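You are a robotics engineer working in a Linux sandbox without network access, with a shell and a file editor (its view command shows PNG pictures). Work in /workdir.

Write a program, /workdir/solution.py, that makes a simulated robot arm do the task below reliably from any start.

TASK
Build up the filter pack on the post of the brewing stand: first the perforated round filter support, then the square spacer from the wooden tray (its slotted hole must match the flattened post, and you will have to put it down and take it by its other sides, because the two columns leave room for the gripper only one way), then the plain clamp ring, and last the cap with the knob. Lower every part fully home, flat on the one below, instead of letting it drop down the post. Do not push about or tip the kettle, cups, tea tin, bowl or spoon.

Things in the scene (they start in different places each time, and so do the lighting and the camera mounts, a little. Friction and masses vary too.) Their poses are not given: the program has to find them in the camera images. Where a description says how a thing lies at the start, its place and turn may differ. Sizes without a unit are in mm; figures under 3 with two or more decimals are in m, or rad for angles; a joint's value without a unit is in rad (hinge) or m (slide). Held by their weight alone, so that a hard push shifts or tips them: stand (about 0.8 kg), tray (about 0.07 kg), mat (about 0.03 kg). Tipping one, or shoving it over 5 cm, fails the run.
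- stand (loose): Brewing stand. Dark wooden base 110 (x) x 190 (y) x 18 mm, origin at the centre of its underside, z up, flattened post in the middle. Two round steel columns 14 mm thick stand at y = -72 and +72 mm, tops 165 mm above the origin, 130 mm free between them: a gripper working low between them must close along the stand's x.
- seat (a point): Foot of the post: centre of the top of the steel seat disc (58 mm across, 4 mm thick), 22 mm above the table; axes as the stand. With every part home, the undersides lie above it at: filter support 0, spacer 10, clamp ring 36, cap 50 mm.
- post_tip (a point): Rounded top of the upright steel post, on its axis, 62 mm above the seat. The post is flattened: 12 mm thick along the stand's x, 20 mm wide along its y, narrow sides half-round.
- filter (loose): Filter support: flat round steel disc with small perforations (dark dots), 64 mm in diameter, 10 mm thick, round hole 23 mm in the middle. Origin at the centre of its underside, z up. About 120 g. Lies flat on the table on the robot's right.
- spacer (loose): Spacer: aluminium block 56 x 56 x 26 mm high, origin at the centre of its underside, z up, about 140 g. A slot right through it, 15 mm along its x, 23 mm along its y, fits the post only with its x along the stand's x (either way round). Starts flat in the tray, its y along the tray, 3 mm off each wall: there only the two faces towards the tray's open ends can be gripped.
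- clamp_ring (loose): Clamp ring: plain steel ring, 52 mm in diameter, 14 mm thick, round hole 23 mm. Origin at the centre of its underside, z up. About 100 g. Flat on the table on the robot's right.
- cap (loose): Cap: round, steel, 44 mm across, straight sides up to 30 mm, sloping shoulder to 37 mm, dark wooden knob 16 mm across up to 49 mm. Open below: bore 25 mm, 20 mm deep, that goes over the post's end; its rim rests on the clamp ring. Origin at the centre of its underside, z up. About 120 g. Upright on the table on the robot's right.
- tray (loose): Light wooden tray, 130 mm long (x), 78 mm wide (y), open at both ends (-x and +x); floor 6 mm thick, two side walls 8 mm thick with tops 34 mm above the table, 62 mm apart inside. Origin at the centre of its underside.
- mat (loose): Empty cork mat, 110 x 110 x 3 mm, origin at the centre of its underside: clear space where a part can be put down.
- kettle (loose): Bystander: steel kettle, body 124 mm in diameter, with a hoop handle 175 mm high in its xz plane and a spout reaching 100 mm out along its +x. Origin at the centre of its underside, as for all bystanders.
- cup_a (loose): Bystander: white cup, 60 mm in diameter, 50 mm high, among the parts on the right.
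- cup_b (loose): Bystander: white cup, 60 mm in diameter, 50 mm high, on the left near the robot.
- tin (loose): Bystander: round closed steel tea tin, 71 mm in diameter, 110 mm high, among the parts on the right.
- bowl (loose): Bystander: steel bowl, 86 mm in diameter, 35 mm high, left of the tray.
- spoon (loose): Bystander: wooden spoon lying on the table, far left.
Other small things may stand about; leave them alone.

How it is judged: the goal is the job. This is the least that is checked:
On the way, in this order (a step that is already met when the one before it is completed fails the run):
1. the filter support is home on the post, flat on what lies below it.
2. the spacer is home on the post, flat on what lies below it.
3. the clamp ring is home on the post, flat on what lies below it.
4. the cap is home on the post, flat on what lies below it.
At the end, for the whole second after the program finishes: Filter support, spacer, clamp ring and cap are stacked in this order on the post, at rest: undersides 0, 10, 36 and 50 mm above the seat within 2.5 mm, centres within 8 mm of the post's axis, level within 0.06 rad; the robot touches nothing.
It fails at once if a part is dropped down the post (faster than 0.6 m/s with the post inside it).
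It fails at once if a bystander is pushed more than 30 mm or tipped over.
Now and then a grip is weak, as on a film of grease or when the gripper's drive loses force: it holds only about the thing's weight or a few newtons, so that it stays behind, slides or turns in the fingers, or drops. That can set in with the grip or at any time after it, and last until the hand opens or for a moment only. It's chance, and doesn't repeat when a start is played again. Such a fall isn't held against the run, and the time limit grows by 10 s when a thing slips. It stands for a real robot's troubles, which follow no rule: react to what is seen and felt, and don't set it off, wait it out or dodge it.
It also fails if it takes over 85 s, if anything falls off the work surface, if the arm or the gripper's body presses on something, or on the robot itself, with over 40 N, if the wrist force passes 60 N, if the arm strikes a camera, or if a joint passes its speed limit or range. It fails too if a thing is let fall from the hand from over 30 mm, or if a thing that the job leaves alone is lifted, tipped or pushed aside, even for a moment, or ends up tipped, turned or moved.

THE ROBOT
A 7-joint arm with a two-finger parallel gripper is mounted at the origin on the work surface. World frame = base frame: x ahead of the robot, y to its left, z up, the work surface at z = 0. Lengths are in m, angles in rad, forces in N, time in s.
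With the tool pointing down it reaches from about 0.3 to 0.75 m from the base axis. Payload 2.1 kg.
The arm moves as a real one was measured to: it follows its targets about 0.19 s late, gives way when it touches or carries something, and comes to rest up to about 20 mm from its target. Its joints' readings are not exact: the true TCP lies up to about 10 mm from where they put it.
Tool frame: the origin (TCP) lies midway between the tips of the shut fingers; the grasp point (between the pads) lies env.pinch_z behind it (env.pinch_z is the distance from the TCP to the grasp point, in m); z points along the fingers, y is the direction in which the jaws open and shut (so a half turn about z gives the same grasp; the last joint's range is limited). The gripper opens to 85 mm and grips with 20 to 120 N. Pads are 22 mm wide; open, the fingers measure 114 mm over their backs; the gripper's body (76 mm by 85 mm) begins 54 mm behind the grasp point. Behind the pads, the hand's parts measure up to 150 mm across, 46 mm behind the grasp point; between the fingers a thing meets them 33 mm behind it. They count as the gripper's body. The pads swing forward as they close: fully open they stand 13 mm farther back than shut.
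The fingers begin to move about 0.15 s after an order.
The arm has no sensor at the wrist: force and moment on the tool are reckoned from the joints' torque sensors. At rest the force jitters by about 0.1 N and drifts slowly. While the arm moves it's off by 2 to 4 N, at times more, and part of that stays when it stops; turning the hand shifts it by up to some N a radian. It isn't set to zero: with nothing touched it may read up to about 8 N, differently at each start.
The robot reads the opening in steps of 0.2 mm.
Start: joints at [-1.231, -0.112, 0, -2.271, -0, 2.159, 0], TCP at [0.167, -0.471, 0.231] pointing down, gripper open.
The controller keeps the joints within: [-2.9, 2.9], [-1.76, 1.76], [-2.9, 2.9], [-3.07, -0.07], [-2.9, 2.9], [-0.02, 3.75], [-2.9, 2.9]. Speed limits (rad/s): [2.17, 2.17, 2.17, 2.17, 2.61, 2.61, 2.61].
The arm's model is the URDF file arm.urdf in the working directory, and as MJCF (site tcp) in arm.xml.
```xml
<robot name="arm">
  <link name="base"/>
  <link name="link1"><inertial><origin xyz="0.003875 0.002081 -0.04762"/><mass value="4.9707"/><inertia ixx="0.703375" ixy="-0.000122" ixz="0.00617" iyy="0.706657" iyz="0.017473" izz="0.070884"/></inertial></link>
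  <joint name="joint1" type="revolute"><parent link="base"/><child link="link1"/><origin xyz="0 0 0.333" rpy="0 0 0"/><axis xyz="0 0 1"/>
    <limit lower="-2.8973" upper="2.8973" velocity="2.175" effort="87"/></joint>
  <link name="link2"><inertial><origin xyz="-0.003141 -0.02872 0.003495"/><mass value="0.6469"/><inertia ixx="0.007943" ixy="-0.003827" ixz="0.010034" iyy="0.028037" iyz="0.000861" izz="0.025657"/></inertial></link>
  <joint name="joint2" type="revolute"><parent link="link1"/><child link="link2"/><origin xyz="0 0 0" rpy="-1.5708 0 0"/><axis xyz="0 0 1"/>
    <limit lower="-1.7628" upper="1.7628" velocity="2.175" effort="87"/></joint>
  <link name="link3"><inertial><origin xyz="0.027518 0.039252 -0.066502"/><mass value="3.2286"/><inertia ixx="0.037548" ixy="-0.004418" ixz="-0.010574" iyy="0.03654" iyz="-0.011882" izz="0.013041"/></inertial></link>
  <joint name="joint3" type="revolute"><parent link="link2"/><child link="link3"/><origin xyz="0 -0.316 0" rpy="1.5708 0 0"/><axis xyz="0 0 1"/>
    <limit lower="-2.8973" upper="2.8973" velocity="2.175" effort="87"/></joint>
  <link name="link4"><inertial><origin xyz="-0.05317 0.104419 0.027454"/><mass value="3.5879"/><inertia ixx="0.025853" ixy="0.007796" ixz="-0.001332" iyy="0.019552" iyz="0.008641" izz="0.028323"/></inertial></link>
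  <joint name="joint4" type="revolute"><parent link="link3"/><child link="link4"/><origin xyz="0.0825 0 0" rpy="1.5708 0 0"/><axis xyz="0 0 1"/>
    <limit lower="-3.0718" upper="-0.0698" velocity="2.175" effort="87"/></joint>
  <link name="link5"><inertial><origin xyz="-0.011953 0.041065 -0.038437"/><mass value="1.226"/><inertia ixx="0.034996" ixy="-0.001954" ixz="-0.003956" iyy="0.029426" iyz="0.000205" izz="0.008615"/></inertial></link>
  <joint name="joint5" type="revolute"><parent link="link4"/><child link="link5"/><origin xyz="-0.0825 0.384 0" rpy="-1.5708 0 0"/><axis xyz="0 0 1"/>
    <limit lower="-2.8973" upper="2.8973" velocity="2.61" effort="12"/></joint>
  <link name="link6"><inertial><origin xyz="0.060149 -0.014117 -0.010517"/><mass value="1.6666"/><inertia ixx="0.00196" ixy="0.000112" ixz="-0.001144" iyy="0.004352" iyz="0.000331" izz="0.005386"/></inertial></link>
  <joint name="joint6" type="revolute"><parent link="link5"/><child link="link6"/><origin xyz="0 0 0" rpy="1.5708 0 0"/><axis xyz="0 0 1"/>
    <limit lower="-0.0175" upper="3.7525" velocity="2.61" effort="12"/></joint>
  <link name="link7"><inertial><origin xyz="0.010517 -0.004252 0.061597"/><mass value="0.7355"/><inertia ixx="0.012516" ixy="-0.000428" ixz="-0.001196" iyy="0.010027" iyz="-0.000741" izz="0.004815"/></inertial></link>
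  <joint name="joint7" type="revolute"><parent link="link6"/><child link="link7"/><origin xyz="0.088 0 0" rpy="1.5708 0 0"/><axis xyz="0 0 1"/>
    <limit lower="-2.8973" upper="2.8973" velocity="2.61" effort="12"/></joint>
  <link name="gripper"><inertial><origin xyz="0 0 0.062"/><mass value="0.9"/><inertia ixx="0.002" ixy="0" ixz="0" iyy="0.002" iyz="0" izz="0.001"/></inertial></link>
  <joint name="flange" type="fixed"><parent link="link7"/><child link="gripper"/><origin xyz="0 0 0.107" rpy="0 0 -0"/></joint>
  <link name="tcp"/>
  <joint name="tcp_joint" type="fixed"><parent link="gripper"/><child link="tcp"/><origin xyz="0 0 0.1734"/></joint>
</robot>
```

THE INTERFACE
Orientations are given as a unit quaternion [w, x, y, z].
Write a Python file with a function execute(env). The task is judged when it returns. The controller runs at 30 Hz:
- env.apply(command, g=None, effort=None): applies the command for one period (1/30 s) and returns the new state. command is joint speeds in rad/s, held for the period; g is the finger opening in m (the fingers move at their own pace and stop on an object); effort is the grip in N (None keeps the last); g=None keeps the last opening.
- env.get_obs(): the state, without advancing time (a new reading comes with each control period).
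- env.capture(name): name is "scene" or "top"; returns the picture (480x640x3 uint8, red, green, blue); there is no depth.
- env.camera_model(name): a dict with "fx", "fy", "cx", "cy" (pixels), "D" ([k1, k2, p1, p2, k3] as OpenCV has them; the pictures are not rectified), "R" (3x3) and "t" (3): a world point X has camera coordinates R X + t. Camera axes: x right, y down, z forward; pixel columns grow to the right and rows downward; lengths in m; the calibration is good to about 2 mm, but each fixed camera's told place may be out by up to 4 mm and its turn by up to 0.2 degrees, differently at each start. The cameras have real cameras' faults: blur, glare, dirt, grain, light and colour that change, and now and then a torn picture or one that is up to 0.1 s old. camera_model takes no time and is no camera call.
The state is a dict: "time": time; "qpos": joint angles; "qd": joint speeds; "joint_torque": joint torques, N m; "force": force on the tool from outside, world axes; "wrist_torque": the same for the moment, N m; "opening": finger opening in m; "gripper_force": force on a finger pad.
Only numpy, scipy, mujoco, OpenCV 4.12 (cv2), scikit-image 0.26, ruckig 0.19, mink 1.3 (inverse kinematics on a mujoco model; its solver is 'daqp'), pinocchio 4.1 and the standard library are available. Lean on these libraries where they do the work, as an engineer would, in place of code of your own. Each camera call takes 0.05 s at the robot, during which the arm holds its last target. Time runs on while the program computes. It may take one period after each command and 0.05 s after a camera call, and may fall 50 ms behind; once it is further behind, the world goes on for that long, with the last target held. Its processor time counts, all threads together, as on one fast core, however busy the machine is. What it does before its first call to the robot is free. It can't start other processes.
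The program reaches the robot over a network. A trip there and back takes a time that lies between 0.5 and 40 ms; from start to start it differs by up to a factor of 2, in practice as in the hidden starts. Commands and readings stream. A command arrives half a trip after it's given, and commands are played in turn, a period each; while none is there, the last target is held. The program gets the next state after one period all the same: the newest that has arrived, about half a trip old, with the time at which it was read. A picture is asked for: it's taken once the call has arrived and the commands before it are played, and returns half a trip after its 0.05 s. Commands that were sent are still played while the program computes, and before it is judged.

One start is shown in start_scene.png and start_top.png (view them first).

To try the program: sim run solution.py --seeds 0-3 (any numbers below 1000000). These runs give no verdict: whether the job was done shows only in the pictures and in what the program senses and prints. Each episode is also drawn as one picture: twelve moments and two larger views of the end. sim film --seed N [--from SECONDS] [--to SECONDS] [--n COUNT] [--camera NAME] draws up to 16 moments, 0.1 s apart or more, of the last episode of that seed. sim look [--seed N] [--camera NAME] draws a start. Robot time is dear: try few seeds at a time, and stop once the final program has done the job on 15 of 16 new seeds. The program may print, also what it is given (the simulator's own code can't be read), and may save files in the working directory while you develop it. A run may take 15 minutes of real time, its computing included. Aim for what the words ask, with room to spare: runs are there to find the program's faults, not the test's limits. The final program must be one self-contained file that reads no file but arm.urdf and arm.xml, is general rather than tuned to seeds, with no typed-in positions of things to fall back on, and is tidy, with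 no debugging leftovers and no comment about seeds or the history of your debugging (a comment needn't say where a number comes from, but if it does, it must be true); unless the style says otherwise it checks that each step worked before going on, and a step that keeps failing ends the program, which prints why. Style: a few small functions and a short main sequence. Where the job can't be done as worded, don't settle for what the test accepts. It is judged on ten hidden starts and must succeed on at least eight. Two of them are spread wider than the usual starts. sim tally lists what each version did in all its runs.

View /workdir/start_scene.png

View /workdir/start_top.png

```bash
cd /workdir; ls -la; cat arm.xml; sim --help; sim run --help; sim look --help; sim film --help; nproc; free -g
```

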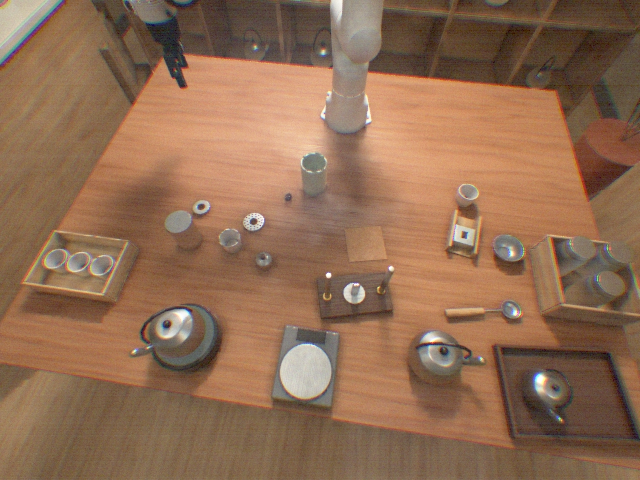

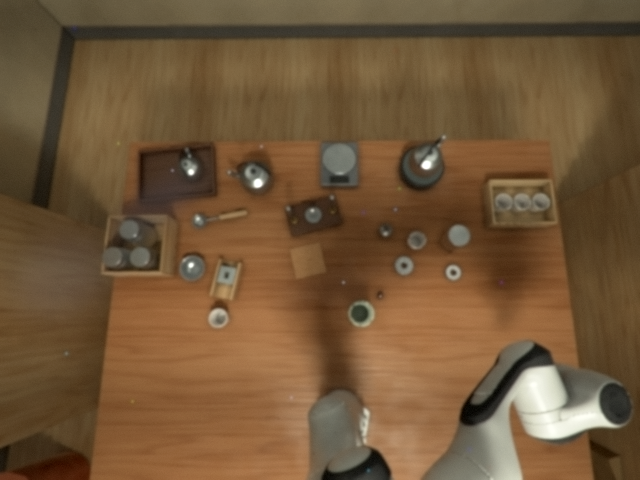

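```text
total 896
drwxr-xr-x  3 agent agent   4096 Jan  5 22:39 .
drwxr-xr-x 23 root  root    4096 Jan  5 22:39 ..
-rw-r--r--  1 agent agent   3563 Jan  1  1970 arm.urdf
-rw-r--r--  1 agent agent   2533 Jan  1  1970 arm.xml
drwxr-xr-x  2 agent agent   4096 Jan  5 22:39 pics
-rw-r--r--  1 agent agent 523091 Jan  1  1970 start_scene.png
-rw-r--r--  1 agent agent 370811 Jan  1  1970 start_top.png
<mujoco model="arm">
  <compiler angle="radian" eulerseq="XYZ"/>
  <worldbody>
    <body name="link1" pos="0 0 0.333" euler="0 0 0">
      <joint name="joint1" axis="0 0 1" range="-2.8973 2.8973" armature="0.159"/>
      <inertial pos="0.003875 0.002081 -0.04762" mass="4.9707" fullinertia="0.703375 0.706657 0.070884 -0.000122 0.00617 0.017473"/>
      <body name="link2" pos="0 0 0" euler="-1.5708 0 0">
        <joint name="joint2" axis="0 0 1" range="-1.7628 1.7628" armature="0.119"/>
        <inertial pos="-0.003141 -0.02872 0.003495" mass="0.6469" fullinertia="0.007943 0.028037 0.025657 -0.003827 0.010034 0.000861"/>
        <body name="link3" pos="0 -0.316 0" euler="1.5708 0 0">
          <joint name="joint3" axis="0 0 1" range="-2.8973 2.8973" armature="0.101"/>
          <inertial pos="0.027518 0.039252 -0.066502" mass="3.2286" fullinertia="0.037548 0.03654 0.013041 -0.004418 -0.010574 -0.011882"/>
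          <body name="link4" pos="0.0825 0 0" euler="1.5708 0 0">
            <joint name="joint4" axis="0 0 1" range="-3.0718 -0.0698" armature="0.0946"/>
            <inertial pos="-0.05317 0.104419 0.027454" mass="3.5879" fullinertia="0.025853 0.019552 0.028323 0.007796 -0.001332 0.008641"/>
            <body name="link5" pos="-0.0825 0.384 0" euler="-1.5708 0 0">
              <joint name="joint5" axis="0 0 1" range="-2.8973 2.8973" armature="0.0529"/>
              <inertial pos="-0.011953 0.041065 -0.038437" mass="1.226" fullinertia="0.034996 0.029426 0.008615 -0.001954 -0.003956 0.000205"/>
              <body name="link6" pos="0 0 0" euler="1.5708 0 0">
                <joint name="joint6" axis="0 0 1" range="-0.0175 3.7525" armature="0.0323"/>
                <inertial pos="0.060149 -0.014117 -0.010517" mass="1.6666" fullinertia="0.00196 0.004352 0.005386 0.000112 -0.001144 0.000331"/>
                <body name="link7" pos="0.088 0 0" euler="1.5708 0 0">
                  <joint name="joint7" axis="0 0 1" range="-2.8973 2.8973" armature="0.027"/>
                  <inertial pos="0.010517 -0.004252 0.061597" mass="0.7355" fullinertia="0.012516 0.010027 0.004815 -0.000428 -0.001196 -0.000741"/>
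                  <body name="gripper" pos="0 0 0.107" euler="0 0 -0">
                    <inertial pos="0 0 0.062" mass="0.9" diaginertia="0.002 0.002 0.001"/>
                    <site name="tcp" pos="0 0 0.1734"/>
                  </body>
                </body>
              </body>
            </body>
          </body>
        </body>
      </body>
    </body>
  </worldbody>
</mujoco>usage: sim [-h] {run,look,film,tally} ...

positional arguments:
  {run,look,film,tally}

options:
  -h, --help            show this help message and exit
usage: sim run [-h] [--seeds SEEDS] [--film] program

positional arguments:
  program

options:
  -h, --help     show this help message and exit
  --seeds SEEDS
  --film
usage: sim look [-h] [--seed SEED] [--camera CAMERA]

options:
  -h, --help       show this help message and exit
  --seed SEED
  --camera CAMERA
usage: sim film [-h] [--seed SEED] [--from START] [--to STOP] [--n N]
                [--camera CAMERA]

options:
  -h, --help       show this help message and exit
  --seed SEED
  --from START
  --to STOP
  --n N
  --camera CAMERA
4
               total        used        free      shared  buff/cache   available
Mem:               7           0           7           0           0           7
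Swap:              0           0           0
```

```bash
cd /workdir; mkdir -p data dev; cat > dev/grab.py <<'E'
import numpy as np, pickle, time, os
def execute(env):
    d={'cams':{n:env.camera_model(n) for n in('scene','top')},'obs':env.get_obs(),'pinch':env.pinch_z}
    d['img']={n:[env.capture(n) for _ in range(6)] for n in('scene','top')}
    print(d['cams'],d['obs'],d['pinch'],env.get_obs()['time'],[a for a in dir(env) if not a.startswith('_')])
    k=len([f for f in os.listdir('data') if f.startswith('s')])
    pickle.dump(d,open('data/s%d_%d.pkl'%(k,int(abs(d['cams']['top']['t'][0])*1e6)),'wb'))
E
time sim run dev/grab.py --seeds 0-1; ls data pics; sim look --seed 2; sim tally
```

```text
seed 0: ran (1.96 s)
  peaks (forces smoothed over 0.04 s; joint_speed as a share of its limit): {'wrist_N': 0.08, 'joint_speed': 0.0}
  printed:
    {'scene': {'fx': 327.9555555555555, 'fy': 327.9555555555555, 'cx': 319.5, 'cy': 239.5, 'D': array([-0.0058,  0.0002,  0.    ,  0.    ,  0.    ]), 'R': array([[-0.13525188,  0.99080057,  0.00459953],
           [ 0.86652571,  0.12053592, -0.48435967],
           [-0.48045825, -0.06152494, -0.87485687]]), 't': array([ 0.06689265, -0.43217055,  1.21084497])}, 'top': {'fx': 347.2266666666667, 'fy': 347.2266666666667, 'cx': 337.18, 'cy': 243.20666666666668, 'D': array([0., 0., 0., 0., 0.]), 'R': array([[-0.00586793, -0.99998106,  0.00185395],
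           [-0.98146767,  0.00540415, -0.19155158],
           [ 0.19153793, -0.0029436 , -0.9814808 ]]), 't': array([-0.00655846,  0.55365819,  1.11260389])}} {'time': 0.0, 'qpos': array([-1.23100692e+00, -1.05952453e-01,  1.30292725e-05, -2.27481486e+00,
           -1.19216434e-07,  2.15892448e+00,  1.27388607e-05]), 'qd': array([-0.00273013, -0.00124708, -0.00220214, -0.00048975,  0.00117598,
            0.00470152,  0.00058605]), 'joint_torque': array([ -1.18086321, -28.71150305,  -1.25988171,  24.95082875,
             0.31032382,   3.21125368,   0.11836587]), 'force': array([ 1.81796473,  1.46487144, -2.32421173]), 'wrist_torque': array([ 0.23146343, -0.19537354,  0.05685646]), 'gripper_force': 0.0, 'opening': 0.085332} 0.0187 0.6583 ['IKError', 'apply', 'camera_model', 'capture', 'get_obs', 'pinch_z']
seed 1: ran (1.97 s)
  peaks (forces smoothed over 0.04 s; joint_speed as a share of its limit): {'wrist_N': 0.08, 'joint_speed': 0.0}
  printed:
    {'scene': {'fx': 327.9555555555555, 'fy': 327.9555555555555, 'cx': 319.5, 'cy': 239.5, 'D': array([-0.0058,  0.0002,  0.    ,  0.    ,  0.    ]), 'R': array([[-0.06226918,  0.99805209,  0.00381896],
           [ 0.8639211 ,  0.05581587, -0.50052464],
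           [-0.49976282, -0.02786798, -0.86571387]]), 't': array([ 0.02115469, -0.43015137,  1.18995893])}, 'top': {'fx': 347.2266666666667, 'fy': 347.2266666666667, 'cx': 337.18, 'cy': 243.20666666666668, 'D': array([0., 0., 0., 0., 0.]), 'R': array([[-0.0422819 , -0.99908276, -0.00677377],
           [-0.9791985 ,  0.04278514, -0.19834244],
           [ 0.19845033, -0.00175343, -0.98010938]]), 't': array([0.02478441, 0.54990402, 1.134698  ])}} {'time': 0.0, 'qpos': array([-1.23099867e+00, -1.05944891e-01,  1.52102814e-06, -2.27482308e+00,
            2.21189184e-06,  2.15894630e+00, -3.57195768e-06]), 'qd': array([-0.00231814, -0.00020078,  0.00317302,  0.00194754,  0.00152963,
            0.002563  ,  0.00139321]), 'joint_torque': array([ 6.51713017e-01, -2.78948787e+01,  5.64630680e-01,  2.31819250e+01,
            6.45250146e-01,  2.53379265e+00,  1.96220659e-02]), 'force': array([-0.34248925, -2.84333701, -0.63836641]), 'wrist_torque': array([-0.0214494 , -0.00062377, -0.03038345]), 'gripper_force': 0.0, 'opening': 0.085332} 0.0187 0.6667 ['IKError', 'apply', 'camera_model', 'capture', 'get_obs', 'pinch_z']
2 run
data:
s0_6558.pkl
s1_24784.pkl

pics:
picture: /workdir/pics/look_1.png
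version 1, dev/grab.py: 2 runs, on seeds 0-1; peak wrist force 0 N, highest fall 0 mm, largest shift of a thing to be left alone 0 mm
The program as it stands hasn't run.

real	0m8.549s
user	0m0.034s
sys	0m0.008s
```

```bash
cd /workdir; sim run dev/grab.py --seeds 2-15 | grep -c ran; ls data; cat > dev/common.py <<'E'
import numpy as np, pickle, glob, cv2
def load():
    fs=sorted(glob.glob('/workdir/data/s*.pkl'),key=lambda f:int(f.split('/s')[-1].split('_')[0]))
    return [pickle.load(open(f,'rb')) for f in fs]
def proj(c,P):
    X=P@c['R'].T+c['t']; x=X[...,:2]/X[...,2:]
    r2=(x**2).sum(-1,keepdims=True); x=x*(1+c['D'][0]*r2+c['D'][1]*r2*r2)
    return x*[c['fx'],c['fy']]+[c['cx'],c['cy']]
def ortho(c,img,z,x0=.25,x1=.85,y0=-.5,y1=.5,s=.001):
    X,Y=np.meshgrid(np.arange(x0,x1,s),np.arange(y0,y1,s),indexing='ij')
    uv=proj(c,np.stack([X,Y,X*0+z],-1)).astype('f4')
    return cv2.remap(img,uv[...,0],uv[...,1],cv2.INTER_CUBIC)
def mean(d,n): return np.mean(d['img'][n],0).astype('f4')
def save(f,im): cv2.imwrite(f,np.clip(im,0,255).astype('u1')[...,::-1])
E
cd dev; python -c "
from common import *
D=load()
for d in D[:3]:
  for n,c in d['cams'].items(): print(n,-c['R'].T@c['t'])
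d=D[0]
save('a.png',np.vstack([ortho(d['cams'][n],mean(d,n),.01,s=.0007) for n in('scene','top')]))
for n in ('scene','top'):
  save(n+'.png',np.vstack([np.hstack([ortho(d['cams'][n],mean(d,n),.01,x0=.2,s=.002) for d in D[i*4:i*4+4]]) for i in range(4)]))
"
```

View /workdir/dev/a.png

View /workdir/dev/scene.png

View /workdir/dev/top.png

```text
14
s0_6558.pkl
s10_25652.pkl
s11_16677.pkl
s12_10067.pkl
s13_10052.pkl
s14_18790.pkl
s15_7361.pkl
s1_24784.pkl
s2_18251.pkl
s3_5983.pkl
s4_234.pkl
s5_41375.pkl
s6_15123.pkl
s7_47481.pkl
s8_11367.pkl
s9_32469.pkl
scene [0.9652947  0.06031197 0.84968239]
top [ 0.33025328 -0.00627533  1.19806561]
scene [0.96763136 0.03605754 0.8147818 ]
top [0.31433194 0.00322357 1.22136534]
scene [0.98464528 0.06624446 0.83651342]
top [0.32384543 0.02065454 1.22600991]
```

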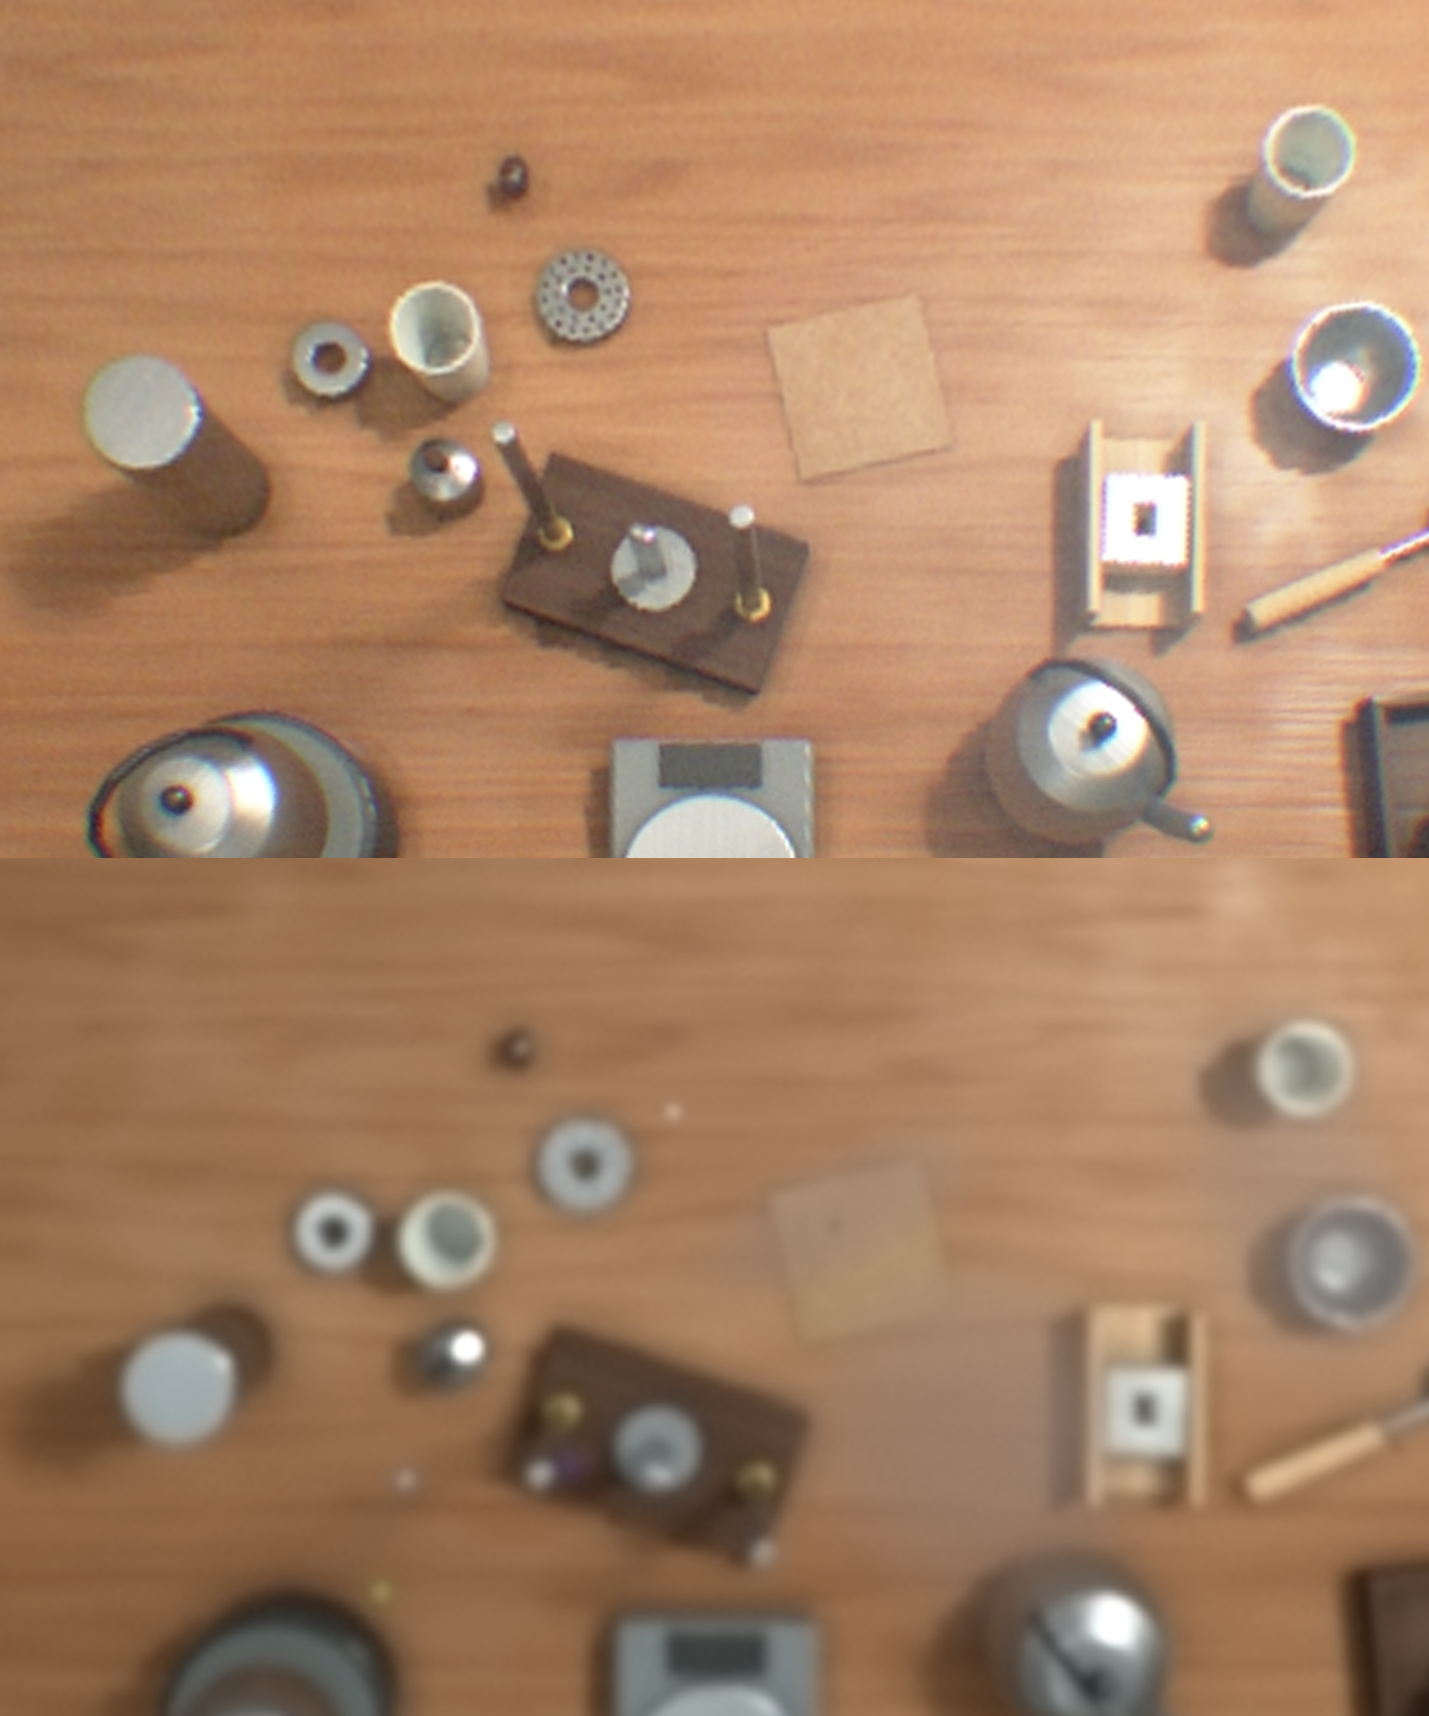

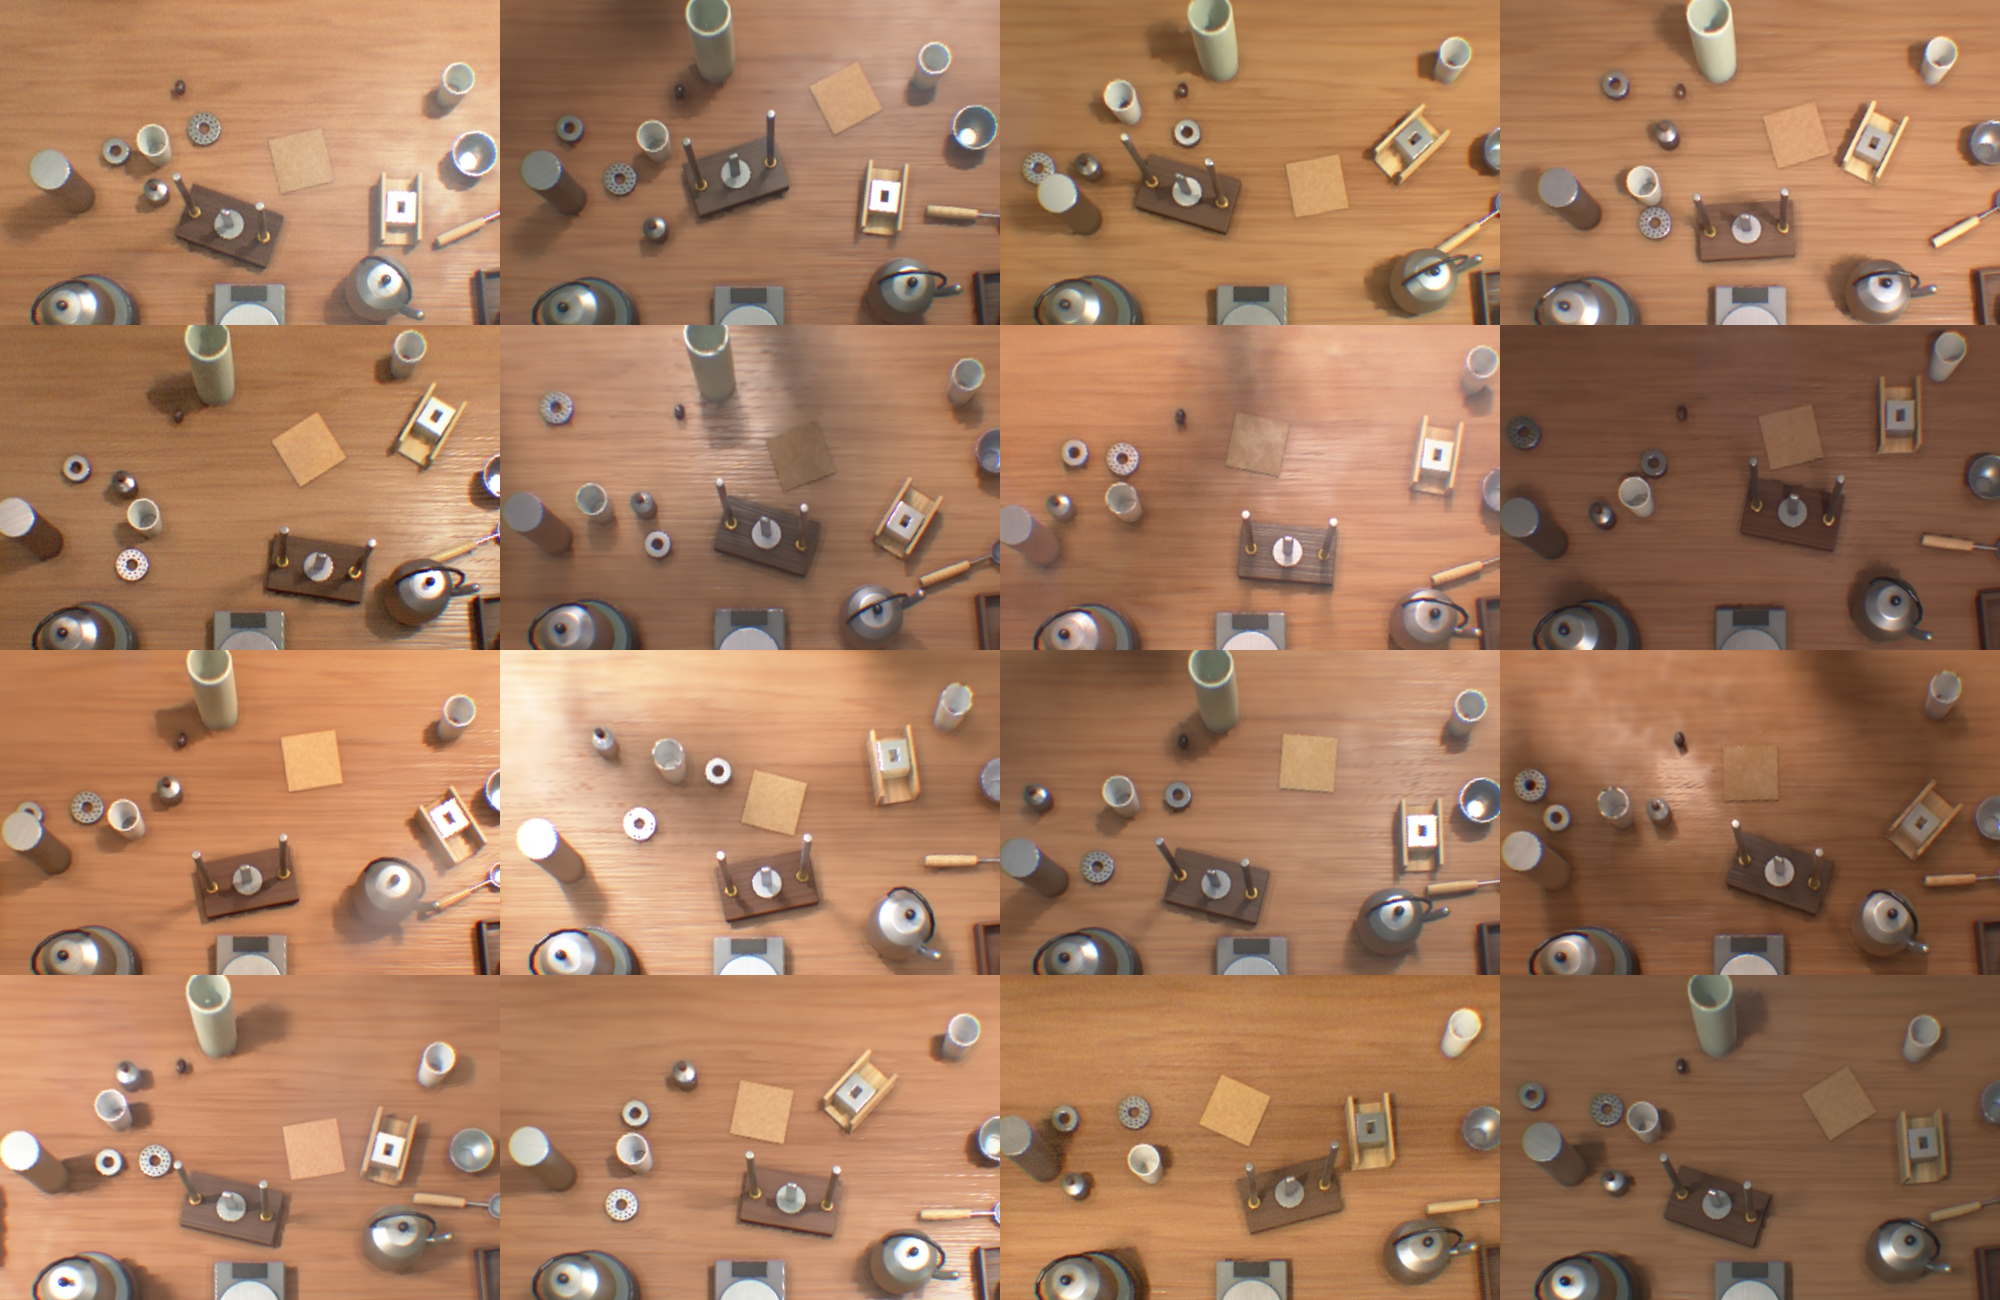

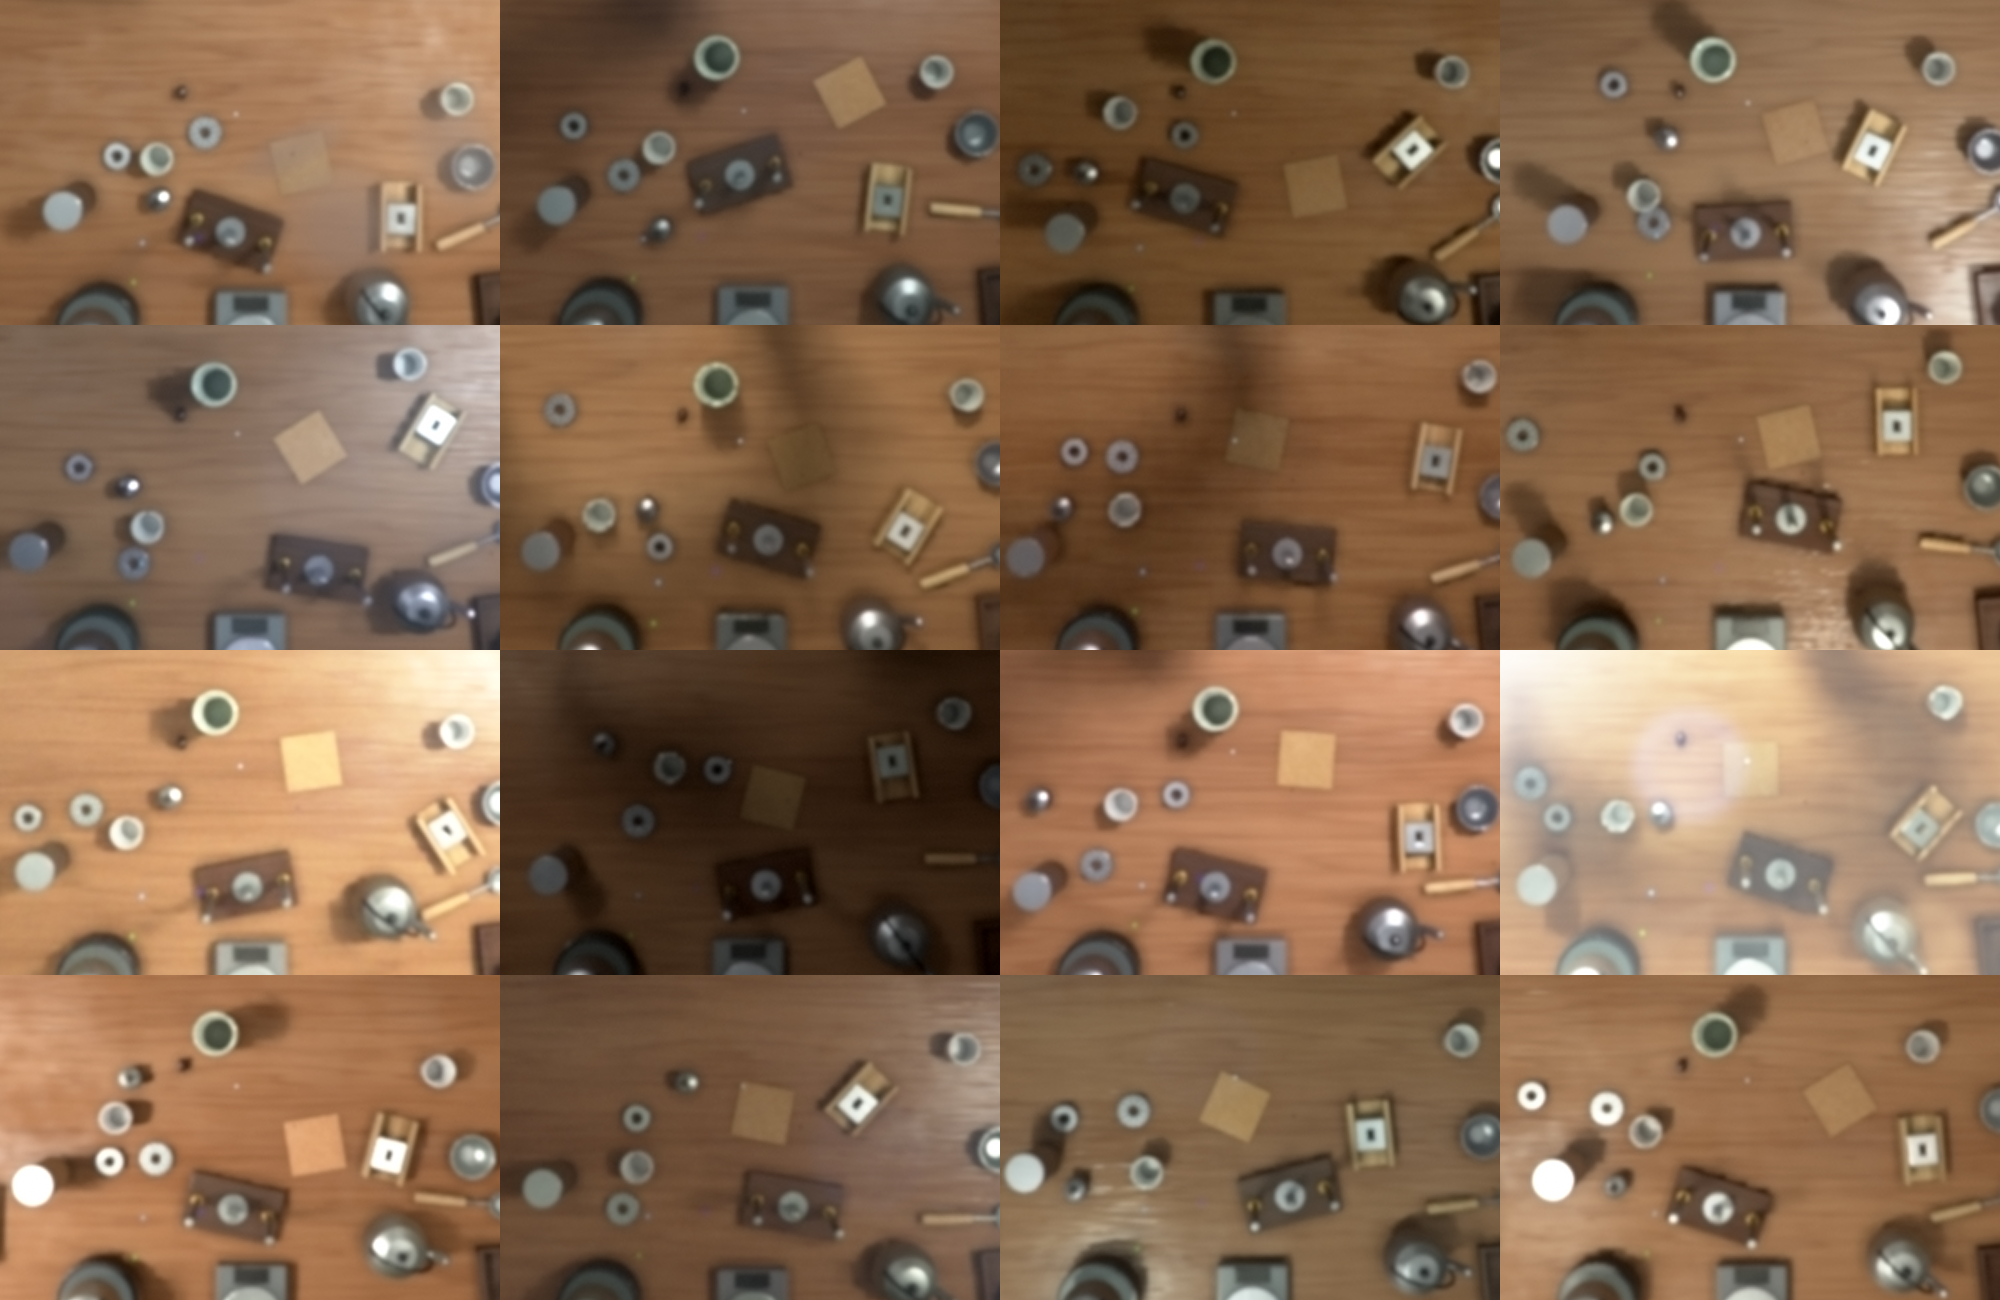

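```bash
cd /workdir; cat > dev/ident.py <<'E'
import numpy as np, pickle, mujoco
from scipy.spatial.transform import Rotation as Rot
m=mujoco.MjModel.from_xml_path('arm.xml'); d=mujoco.MjData(m)
def fk(q):
    d.qpos[:]=q; mujoco.mj_kinematics(m,d); mujoco.mj_comPos(m,d)
    J=np.zeros((6,7)); mujoco.mj_jacSite(m,d,J[:3],J[3:],0)
    return d.site_xpos[0].copy(),d.site_xmat[0].reshape(3,3).copy(),J
def down(a): return Rot.from_euler('xz',[np.pi,a]).as_matrix()
def ik(q,p,a):
    q=q.copy()
    for _ in range(4):
        P,R,J=fk(q); e=np.r_[p-P,Rot.from_matrix(down(a)@R.T).as_rotvec()]
        i=[0,1,3,4,5,6]; q[i]+=np.linalg.solve(J[:,i],e)
    return q
def execute(env):
    o=env.get_obs(); S=dict(q=o['qpos'].copy()); log=[]; pics=[]
    p,R,_=fk(S['q']); S['x']=np.r_[p,np.arctan2(R[1,0],R[0,0])]; print(S['x'],R)
    def step(q,g=None):
        o=env.apply((q-S['q'])*30,g); S['q']=q; log.append((q.copy(),o))
    def move(x,T,w=1.0,g=None,lin=False):
        x0=S['x']; x=np.array(x); n=int(T*30)
        for k in range(1,n+1):
            s=k/n
            if not lin: s=s**3*(10-15*s+6*s*s)
            y=x0+(x-x0)*s; step(ik(S['q'],y[:3],y[3]),g)
        S['x']=x
        for k in range(int(w*30)): step(S['q'])
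    def snap(): pics.append((env.get_obs(),{n:[env.capture(n) for _ in range(3)] for n in('scene','top')}))
    snap()
    move([.45,-.3,.22,-.6],2); snap()
    move([.40,-.3,.07,-.6],1.5); snap()
    move([.40,-.3,.07,-1.9],1.5); snap()
    move([.40,-.3,.12,-1.57],1,0);
    move([.456,-.09,.08,-1.57],1.5); snap()
    move([.5,.1,.08,-1.57],1.5,g=0.0); snap()
    for dx in ([.03,0,0],[0,0,0],[0,.03,0],[0,0,0],[0,0,.03],[0,0,0]):
        move(np.r_[np.array([.5,.1,.08])+dx,-1.57],2,.5,lin=True)
    move([.5,.1,.08,0],1.5,g=0.085); snap()
    move([.6,.3,.10,-1.57],1.5); snap()
    move([.5,.1,.23,-1.57],1.5,0,g=.06)
    move([.652,-.043,.23,-1.57-.33],1.5); snap()
    move([.652,-.043,.11,-1.57-.33],1.5); snap()
    pickle.dump((log,pics,{n:env.camera_model(n) for n in('scene','top')}),open('data/ident.pkl','wb'))
E
sim run dev/ident.py --seeds 0; python -c "import matplotlib; print(matplotlib.__version__)"; ls pics
```

```text
seed 0: ran (45.27 s, 0.12 s of it while the program computed)
  peaks (forces smoothed over 0.04 s; joint_speed as a share of its limit): {'wrist_N': 1.32, 'joint_speed': 0.78}
  printed:
    [ 0.16586317 -0.46917159  0.22666277 -1.23100584] [[ 3.33273109e-01 -9.42824533e-01 -3.30677906e-03]
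     [-9.42777957e-01 -3.33289513e-01  9.37147443e-03]
     [-9.93777079e-03 -5.70201085e-06 -9.99950619e-01]]
seed 0 drawn, picture: /workdir/pics/film_17_0.png
1 run
film_17_0.png
look_1.png
Traceback (most recent call last):
  File "<string>", line 1, in <module>
    import matplotlib; print(matplotlib.__version__)
    ^^^^^^^^^^^^^^^^^
ModuleNotFoundError: No module named 'matplotlib'
```

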